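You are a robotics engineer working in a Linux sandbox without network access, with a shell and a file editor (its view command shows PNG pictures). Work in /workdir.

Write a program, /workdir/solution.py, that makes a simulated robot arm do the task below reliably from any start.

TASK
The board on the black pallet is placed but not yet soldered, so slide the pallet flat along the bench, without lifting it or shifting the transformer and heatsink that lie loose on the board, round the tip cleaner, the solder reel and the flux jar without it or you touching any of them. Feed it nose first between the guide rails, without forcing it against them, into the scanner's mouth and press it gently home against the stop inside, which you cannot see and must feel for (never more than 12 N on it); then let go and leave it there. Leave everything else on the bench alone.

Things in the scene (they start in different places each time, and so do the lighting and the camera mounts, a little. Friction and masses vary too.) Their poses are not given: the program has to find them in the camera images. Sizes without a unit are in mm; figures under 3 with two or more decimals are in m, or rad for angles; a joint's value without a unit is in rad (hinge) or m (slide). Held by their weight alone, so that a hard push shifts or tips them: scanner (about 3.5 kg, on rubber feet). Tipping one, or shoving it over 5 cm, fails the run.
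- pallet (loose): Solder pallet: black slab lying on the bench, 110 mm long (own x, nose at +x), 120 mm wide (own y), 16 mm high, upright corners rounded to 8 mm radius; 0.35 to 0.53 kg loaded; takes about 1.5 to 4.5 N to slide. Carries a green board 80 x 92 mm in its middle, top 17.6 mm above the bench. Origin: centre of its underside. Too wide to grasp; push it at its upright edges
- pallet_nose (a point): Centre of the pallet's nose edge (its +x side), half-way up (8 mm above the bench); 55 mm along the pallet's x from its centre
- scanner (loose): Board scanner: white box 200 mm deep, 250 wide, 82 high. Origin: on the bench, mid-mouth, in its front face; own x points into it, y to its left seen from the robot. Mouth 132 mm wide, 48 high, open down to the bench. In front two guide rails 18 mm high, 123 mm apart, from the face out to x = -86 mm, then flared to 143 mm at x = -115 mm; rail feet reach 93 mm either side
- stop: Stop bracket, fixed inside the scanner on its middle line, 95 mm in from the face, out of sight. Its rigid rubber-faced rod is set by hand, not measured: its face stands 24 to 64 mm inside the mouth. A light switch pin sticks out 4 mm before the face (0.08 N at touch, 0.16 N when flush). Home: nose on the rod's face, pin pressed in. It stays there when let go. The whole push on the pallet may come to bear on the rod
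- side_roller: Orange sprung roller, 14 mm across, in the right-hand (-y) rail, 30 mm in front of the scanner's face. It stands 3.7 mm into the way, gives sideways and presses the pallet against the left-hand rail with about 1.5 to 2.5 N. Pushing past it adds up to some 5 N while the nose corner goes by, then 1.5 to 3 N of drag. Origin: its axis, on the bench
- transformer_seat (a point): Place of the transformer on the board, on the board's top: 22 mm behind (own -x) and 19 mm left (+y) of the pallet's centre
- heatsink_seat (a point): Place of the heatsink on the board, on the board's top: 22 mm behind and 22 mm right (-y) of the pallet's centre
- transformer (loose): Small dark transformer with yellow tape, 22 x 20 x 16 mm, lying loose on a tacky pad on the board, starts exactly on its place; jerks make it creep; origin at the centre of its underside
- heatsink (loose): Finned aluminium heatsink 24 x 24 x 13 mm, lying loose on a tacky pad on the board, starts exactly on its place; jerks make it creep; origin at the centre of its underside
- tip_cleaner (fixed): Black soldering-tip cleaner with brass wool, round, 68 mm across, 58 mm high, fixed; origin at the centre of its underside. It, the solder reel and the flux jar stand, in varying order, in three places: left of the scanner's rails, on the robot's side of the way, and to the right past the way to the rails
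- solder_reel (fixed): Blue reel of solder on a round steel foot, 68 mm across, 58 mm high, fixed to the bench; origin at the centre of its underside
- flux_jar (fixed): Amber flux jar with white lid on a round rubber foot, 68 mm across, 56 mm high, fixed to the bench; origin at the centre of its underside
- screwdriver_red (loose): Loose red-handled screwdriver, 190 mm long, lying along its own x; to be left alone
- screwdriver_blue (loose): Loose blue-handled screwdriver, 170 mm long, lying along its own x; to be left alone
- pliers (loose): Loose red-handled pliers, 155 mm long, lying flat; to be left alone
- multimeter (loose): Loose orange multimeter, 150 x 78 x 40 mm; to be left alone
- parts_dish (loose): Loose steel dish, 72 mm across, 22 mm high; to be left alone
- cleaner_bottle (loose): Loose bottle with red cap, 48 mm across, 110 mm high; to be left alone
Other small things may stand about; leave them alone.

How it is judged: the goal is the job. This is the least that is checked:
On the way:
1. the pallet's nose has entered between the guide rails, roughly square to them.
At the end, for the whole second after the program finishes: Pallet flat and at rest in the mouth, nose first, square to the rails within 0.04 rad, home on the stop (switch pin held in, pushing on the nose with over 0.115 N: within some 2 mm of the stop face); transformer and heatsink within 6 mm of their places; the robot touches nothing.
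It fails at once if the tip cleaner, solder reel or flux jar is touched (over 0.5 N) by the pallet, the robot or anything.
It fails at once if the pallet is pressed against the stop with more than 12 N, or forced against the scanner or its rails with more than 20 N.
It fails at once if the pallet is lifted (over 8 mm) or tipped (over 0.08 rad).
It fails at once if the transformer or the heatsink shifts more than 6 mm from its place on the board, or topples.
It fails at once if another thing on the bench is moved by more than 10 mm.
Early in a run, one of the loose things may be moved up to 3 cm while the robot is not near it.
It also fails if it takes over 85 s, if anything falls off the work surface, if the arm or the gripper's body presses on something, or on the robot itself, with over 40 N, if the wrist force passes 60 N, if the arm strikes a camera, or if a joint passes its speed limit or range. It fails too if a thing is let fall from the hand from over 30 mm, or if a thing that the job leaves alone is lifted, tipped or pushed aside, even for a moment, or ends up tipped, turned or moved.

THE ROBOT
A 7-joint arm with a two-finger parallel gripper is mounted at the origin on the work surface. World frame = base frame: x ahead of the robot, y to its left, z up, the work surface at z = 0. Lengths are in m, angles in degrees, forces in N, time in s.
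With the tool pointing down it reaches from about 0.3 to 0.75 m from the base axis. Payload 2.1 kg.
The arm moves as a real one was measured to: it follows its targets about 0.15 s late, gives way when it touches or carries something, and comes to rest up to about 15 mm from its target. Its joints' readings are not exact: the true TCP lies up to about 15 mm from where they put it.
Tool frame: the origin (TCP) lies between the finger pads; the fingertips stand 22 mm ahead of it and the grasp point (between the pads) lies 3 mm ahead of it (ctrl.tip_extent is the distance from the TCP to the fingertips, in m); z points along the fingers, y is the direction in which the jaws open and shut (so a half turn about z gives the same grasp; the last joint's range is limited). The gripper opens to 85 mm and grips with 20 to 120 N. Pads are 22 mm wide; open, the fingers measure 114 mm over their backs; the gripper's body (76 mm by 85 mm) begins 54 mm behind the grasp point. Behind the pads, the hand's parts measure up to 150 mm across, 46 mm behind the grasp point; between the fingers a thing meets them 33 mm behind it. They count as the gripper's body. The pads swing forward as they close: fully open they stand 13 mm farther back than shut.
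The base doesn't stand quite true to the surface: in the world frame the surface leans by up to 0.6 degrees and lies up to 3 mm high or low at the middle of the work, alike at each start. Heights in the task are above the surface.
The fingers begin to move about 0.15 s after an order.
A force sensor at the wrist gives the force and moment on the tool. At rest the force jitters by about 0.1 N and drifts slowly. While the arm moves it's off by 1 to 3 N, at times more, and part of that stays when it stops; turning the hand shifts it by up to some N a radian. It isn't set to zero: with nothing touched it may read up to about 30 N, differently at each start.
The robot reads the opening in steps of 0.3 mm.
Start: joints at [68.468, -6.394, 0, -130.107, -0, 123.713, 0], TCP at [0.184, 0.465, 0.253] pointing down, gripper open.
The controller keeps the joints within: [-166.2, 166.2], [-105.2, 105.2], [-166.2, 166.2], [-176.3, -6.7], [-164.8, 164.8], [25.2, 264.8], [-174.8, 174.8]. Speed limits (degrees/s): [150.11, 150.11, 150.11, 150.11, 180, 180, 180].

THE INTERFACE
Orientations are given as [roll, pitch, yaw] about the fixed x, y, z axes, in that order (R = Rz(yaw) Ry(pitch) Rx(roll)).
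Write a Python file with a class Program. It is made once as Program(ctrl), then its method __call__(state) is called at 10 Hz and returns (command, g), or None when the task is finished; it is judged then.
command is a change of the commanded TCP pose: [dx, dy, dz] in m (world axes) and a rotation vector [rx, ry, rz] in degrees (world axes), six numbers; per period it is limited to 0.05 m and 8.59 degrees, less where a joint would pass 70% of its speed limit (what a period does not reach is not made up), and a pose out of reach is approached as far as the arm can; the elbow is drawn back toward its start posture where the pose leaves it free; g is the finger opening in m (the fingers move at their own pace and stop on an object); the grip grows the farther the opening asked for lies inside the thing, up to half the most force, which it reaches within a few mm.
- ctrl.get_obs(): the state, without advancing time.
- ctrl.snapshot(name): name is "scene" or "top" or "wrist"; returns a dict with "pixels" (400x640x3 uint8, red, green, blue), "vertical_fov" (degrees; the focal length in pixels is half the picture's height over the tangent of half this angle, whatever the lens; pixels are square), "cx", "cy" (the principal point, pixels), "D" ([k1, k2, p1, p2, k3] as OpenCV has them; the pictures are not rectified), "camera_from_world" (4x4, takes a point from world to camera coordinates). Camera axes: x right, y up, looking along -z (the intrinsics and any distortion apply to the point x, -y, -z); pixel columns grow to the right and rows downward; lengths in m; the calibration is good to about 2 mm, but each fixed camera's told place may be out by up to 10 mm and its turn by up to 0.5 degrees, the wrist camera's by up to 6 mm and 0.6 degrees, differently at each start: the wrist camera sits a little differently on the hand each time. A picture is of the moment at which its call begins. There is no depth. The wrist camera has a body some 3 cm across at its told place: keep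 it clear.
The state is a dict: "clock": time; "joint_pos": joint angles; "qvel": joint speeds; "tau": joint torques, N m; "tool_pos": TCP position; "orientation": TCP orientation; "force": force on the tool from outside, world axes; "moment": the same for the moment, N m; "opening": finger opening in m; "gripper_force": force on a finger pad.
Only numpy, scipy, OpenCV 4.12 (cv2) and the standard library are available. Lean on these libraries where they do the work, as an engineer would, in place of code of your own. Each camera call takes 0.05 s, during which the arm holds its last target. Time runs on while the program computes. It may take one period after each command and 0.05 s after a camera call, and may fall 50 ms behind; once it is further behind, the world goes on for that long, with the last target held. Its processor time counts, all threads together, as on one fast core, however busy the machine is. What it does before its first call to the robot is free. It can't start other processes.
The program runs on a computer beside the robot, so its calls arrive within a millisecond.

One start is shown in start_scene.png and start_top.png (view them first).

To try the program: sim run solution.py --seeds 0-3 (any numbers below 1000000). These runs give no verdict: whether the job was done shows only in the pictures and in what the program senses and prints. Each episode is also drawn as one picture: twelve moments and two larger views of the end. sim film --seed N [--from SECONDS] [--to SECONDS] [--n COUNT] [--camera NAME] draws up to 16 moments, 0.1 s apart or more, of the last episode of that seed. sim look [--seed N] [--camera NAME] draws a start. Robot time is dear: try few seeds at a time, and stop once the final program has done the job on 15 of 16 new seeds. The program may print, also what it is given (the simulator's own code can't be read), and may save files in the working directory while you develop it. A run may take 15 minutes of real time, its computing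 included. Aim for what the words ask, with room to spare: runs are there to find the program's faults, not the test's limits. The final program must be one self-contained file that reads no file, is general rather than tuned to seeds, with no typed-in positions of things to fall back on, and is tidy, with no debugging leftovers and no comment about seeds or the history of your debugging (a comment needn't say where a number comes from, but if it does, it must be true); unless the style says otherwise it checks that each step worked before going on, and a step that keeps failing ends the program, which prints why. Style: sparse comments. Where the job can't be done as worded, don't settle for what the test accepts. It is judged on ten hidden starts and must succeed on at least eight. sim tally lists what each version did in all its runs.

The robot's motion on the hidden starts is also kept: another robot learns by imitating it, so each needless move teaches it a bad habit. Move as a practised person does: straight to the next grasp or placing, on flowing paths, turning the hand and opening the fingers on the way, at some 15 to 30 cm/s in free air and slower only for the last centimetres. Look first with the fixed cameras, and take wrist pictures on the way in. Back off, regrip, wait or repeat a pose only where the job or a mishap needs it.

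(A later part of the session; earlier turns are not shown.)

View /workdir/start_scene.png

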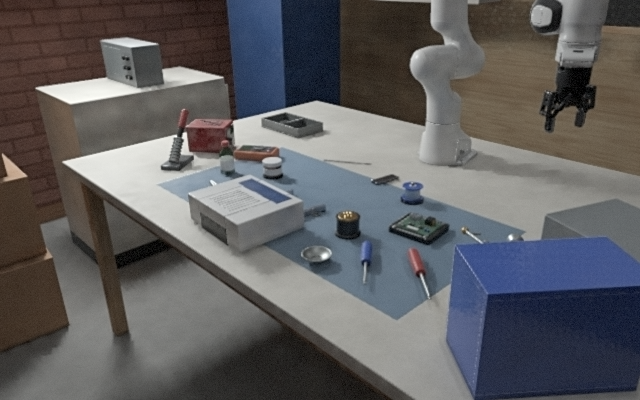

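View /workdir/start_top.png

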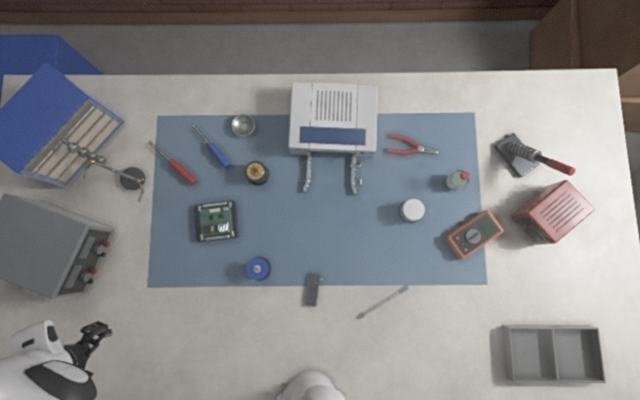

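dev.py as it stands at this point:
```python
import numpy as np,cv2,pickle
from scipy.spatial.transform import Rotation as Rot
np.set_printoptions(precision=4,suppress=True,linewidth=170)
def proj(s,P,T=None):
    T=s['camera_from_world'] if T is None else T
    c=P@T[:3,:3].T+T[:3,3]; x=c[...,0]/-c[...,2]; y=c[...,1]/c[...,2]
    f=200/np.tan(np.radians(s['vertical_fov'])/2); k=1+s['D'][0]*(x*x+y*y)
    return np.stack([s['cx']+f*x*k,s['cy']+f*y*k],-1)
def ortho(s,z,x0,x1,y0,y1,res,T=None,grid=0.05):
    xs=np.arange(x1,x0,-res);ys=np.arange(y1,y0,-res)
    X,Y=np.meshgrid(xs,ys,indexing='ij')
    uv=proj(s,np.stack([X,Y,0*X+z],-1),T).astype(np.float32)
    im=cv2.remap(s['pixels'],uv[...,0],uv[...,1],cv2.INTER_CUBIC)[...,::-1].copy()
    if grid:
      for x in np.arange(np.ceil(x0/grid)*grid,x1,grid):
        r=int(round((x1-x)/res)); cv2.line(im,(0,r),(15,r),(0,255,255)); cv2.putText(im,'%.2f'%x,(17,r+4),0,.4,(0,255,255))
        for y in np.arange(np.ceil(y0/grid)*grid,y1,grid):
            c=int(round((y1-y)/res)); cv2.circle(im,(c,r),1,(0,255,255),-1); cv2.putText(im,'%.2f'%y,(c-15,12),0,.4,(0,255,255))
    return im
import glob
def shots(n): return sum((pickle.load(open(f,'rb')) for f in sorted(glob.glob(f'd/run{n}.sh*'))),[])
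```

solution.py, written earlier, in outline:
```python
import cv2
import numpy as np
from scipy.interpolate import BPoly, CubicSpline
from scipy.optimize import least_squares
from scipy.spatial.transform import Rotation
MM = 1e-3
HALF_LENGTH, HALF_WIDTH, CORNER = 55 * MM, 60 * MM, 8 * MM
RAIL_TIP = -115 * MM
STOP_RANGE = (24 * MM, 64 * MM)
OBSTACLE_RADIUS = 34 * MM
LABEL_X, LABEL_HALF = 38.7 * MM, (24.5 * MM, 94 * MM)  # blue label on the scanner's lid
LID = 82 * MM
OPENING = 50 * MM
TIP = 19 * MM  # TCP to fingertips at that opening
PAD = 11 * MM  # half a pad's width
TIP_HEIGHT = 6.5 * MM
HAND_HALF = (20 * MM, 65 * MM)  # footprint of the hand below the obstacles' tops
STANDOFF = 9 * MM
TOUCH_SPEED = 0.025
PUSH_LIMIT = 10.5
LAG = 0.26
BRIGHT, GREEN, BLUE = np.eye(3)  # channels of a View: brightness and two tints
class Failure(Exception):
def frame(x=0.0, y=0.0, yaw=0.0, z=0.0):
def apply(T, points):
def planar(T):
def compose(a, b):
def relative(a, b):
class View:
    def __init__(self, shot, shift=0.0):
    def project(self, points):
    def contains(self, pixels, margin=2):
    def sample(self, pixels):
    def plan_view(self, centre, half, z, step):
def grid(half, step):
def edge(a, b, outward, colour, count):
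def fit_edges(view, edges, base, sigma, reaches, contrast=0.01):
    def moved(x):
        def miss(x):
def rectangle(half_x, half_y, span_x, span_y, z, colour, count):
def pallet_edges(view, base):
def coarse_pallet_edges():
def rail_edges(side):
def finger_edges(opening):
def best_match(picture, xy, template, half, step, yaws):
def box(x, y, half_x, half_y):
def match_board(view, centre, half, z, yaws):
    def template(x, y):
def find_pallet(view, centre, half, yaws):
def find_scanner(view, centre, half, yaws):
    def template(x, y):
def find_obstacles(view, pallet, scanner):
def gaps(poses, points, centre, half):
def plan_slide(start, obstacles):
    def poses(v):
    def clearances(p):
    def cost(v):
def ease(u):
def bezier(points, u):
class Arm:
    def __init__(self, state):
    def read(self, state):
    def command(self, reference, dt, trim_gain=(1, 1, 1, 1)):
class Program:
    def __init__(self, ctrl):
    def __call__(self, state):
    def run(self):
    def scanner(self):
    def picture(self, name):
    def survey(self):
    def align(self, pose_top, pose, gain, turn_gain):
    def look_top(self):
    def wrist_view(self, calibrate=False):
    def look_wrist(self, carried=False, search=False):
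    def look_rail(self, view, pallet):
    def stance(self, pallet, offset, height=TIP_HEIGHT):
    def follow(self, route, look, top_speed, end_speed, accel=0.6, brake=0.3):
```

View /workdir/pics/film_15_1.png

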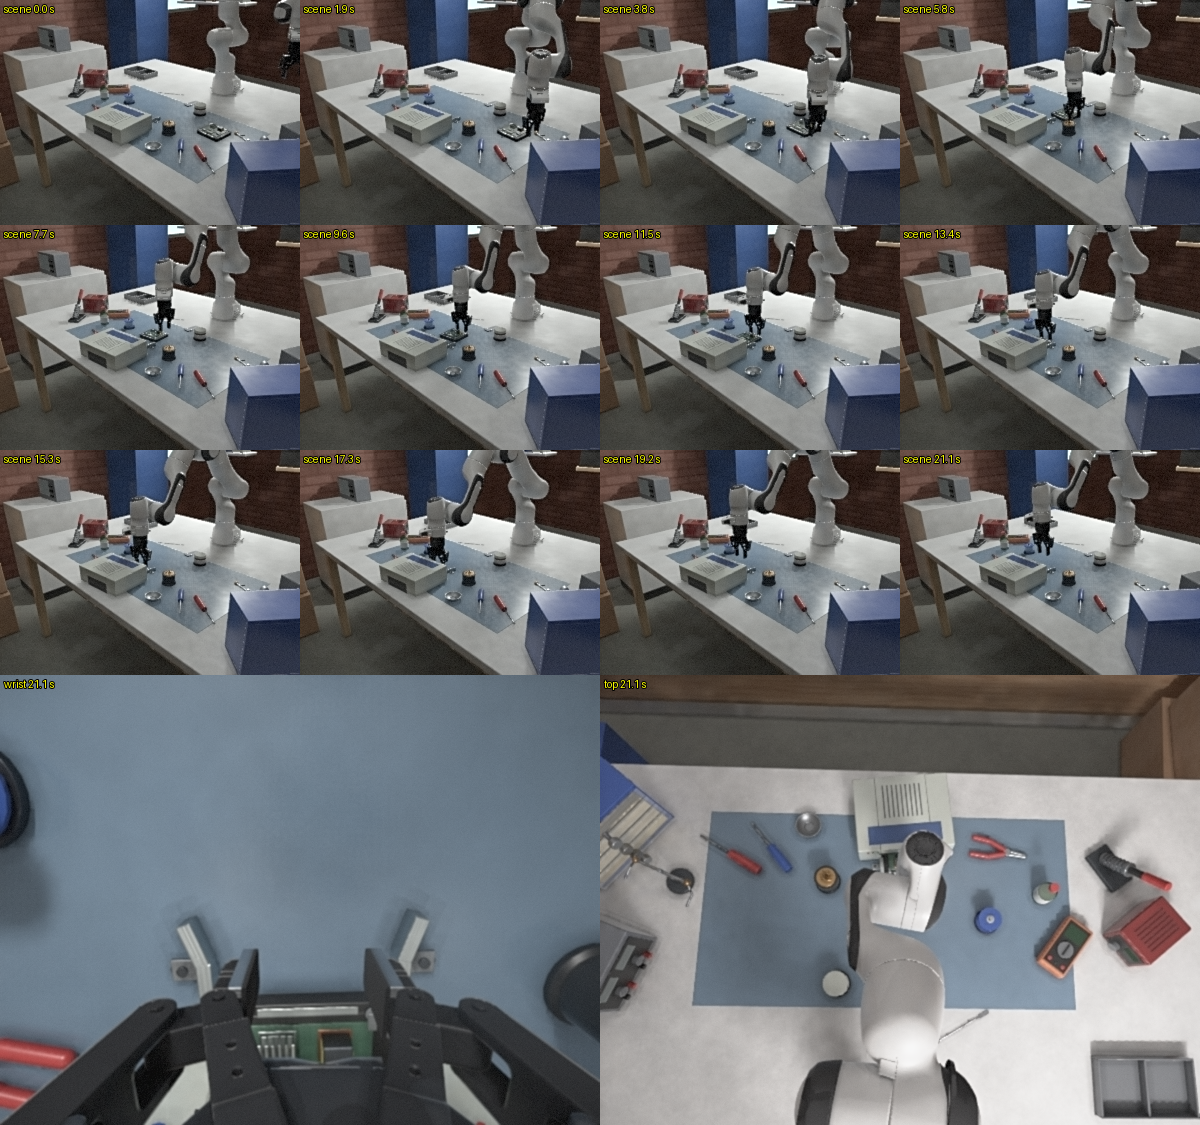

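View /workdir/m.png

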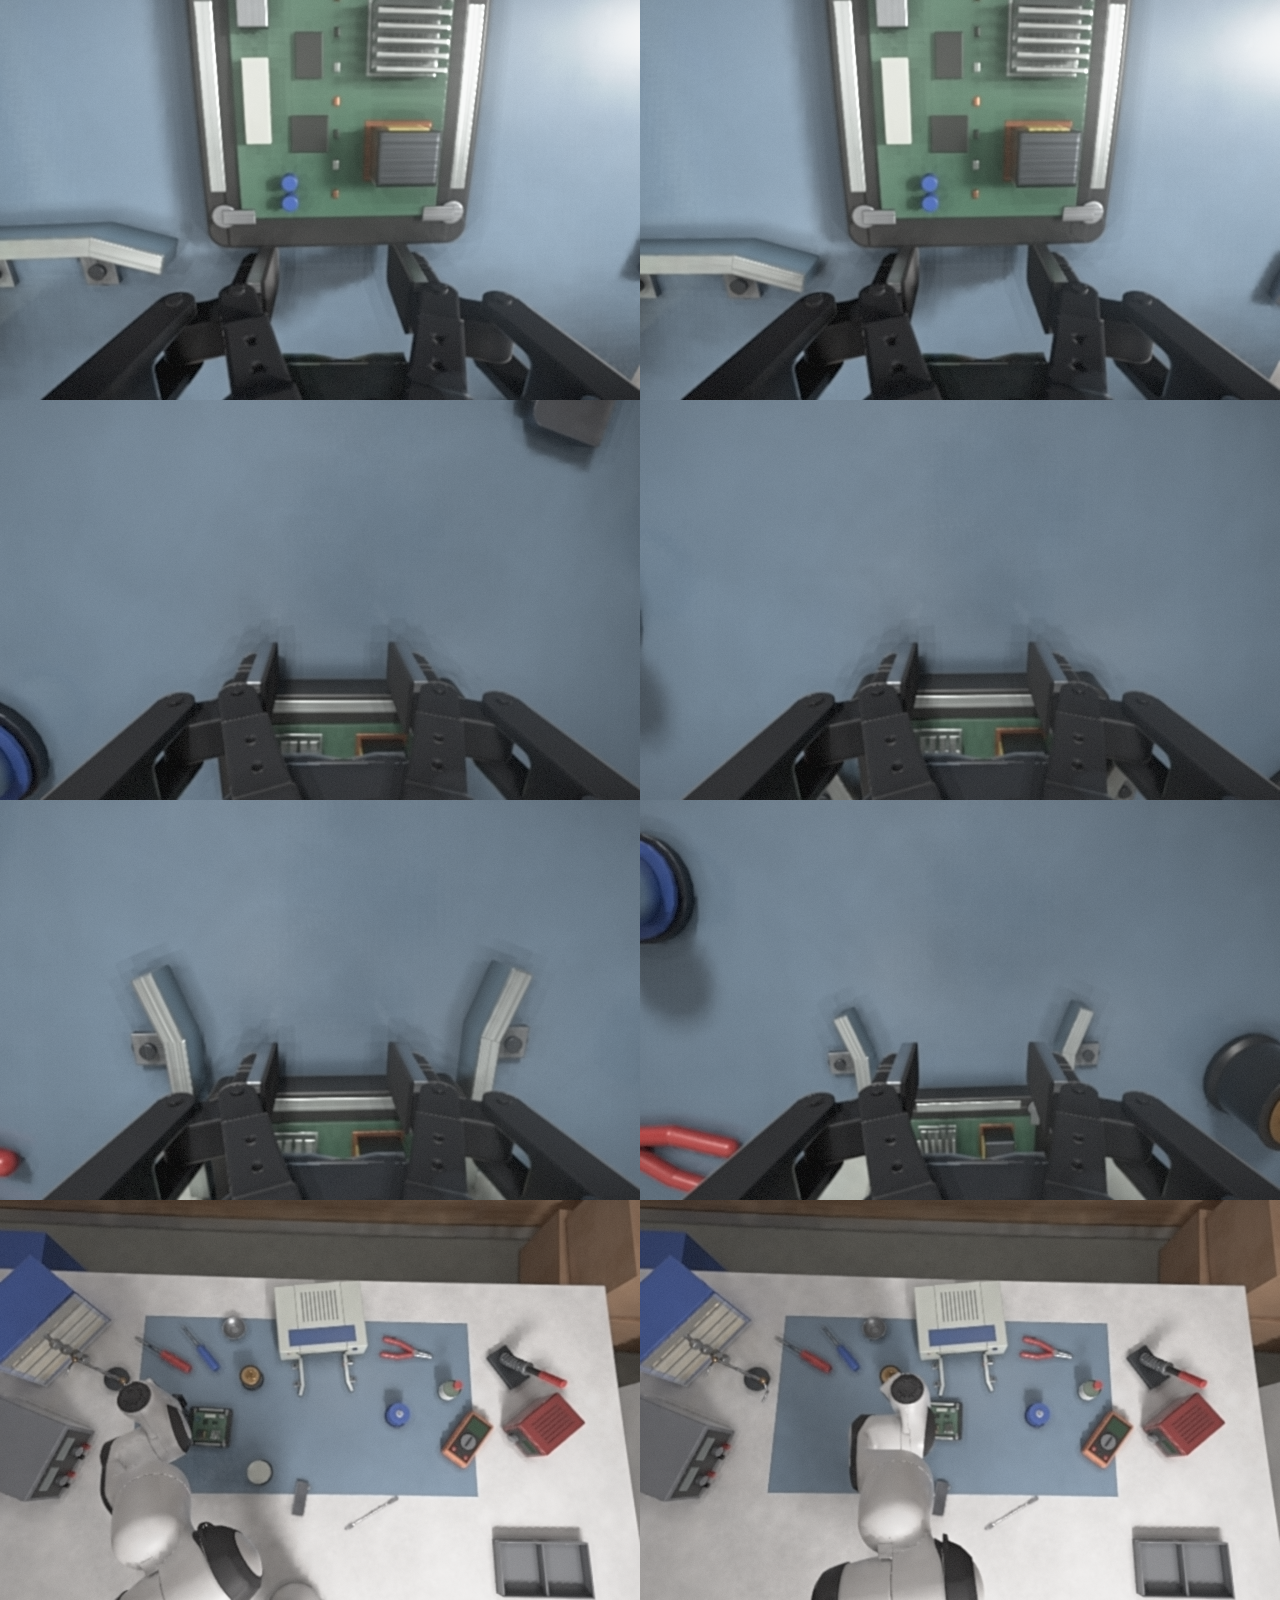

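```bash
cd /workdir; cat > t3.py <<'E'
import sys
from dev import *
from solution import *
n=sys.argv[1];S=shots(n);L=pickle.load(open(f'd/run{n}.log','rb'));I=[]
for nm,st,x in S:
    e=min(L,key=lambda e:abs(e['clock']-st['clock']))
    if nm!='wrist' or e['ph'] not in('slide','go_behind'):continue
    H=e['hand'];v=View(x,H[:3,:3]@np.median(e['camera_shifts'],0));v.size[1]=288
    b=frame(*e['pallet'],e['bench']);P,_,_=fit_edges(v,pallet_edges(v,b),b,[0.005, 0.005, 0.008, 0.012, 0.012, 0.04],(4,2))
    fl=(-.1,.071,0);base=P@frame(*relative(planar(P),compose(compose(e['top_to_arm'],e['scanner_top']),fl)))
    E=rail_edges(1);E[:,:3]-=fl
    if v.contains(v.project(apply(base,E[:,:3]))).sum()<5: continue
    T,m,s=fit_edges(v,E,base,[.006,.006,0,0,0,.02],(20,12,4,2))
    print(round(st['clock'],2),planar(T)*[1e3,1e3,57.3],relative(planar(base),planar(T))*[1e3,1e3,57.3],m.sum(),s.sum())
    im=cv2.resize(x['pixels'][:300,:260,::-1],None,fx=1.5,fy=1.5)
    for q,k in zip(v.project(apply(T,E[:,:3])),m): cv2.circle(im,tuple(((q+.5)*1.5).astype(int)),1,(0,255*int(k),255*int(not k)),-1)
    I.append(im)
I=(I+[I[0]*0]*12)[:12]
cv2.imwrite('m.png',np.vstack([np.hstack(I[i:i+4]) for i in (0,4,8)]))
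E
python3 t3.py 1
```

View /workdir/m.png

```text
5.54 [600.2841 -10.3441   7.0509] [-3.3112 -0.6408 -0.0643] 19 26
5.69 [600.0649  -9.6172   7.4589] [-3.4455  0.1109  0.3437] 23 35
5.99 [599.4431  -9.8705   7.1942] [-2.6983  0.4542  0.2092] 24 39
6.14 [599.2608  -9.9081   7.1112] [-2.8929  0.4428  0.1265] 27 41
6.44 [598.8453  -9.9096   7.1343] [-2.5409  1.1368  0.2724] 32 43
6.59 [598.5806 -10.0135   7.2321] [-2.8201  1.0679  0.3704] 36 43
6.89 [598.3354  -9.9081   7.1125] [-3.03    1.2531  0.243 ] 37 40
7.04 [598.2005  -9.965    7.1456] [-3.1707  1.2128  0.276 ] 32 37
7.19 [598.1427  -9.822    7.0825] [-3.2115  1.3616  0.2129] 30 35
7.34 [598.5015 -10.1744   7.0395] [-2.9003  0.9722  0.17  ] 40 45
7.49 [598.4914 -10.5909   7.1555] [-1.2184  0.1314  0.286 ] 48 54
7.64 [598.1827 -11.0423   7.0841] [-0.4438 -0.2908  0.2145] 59 60
```

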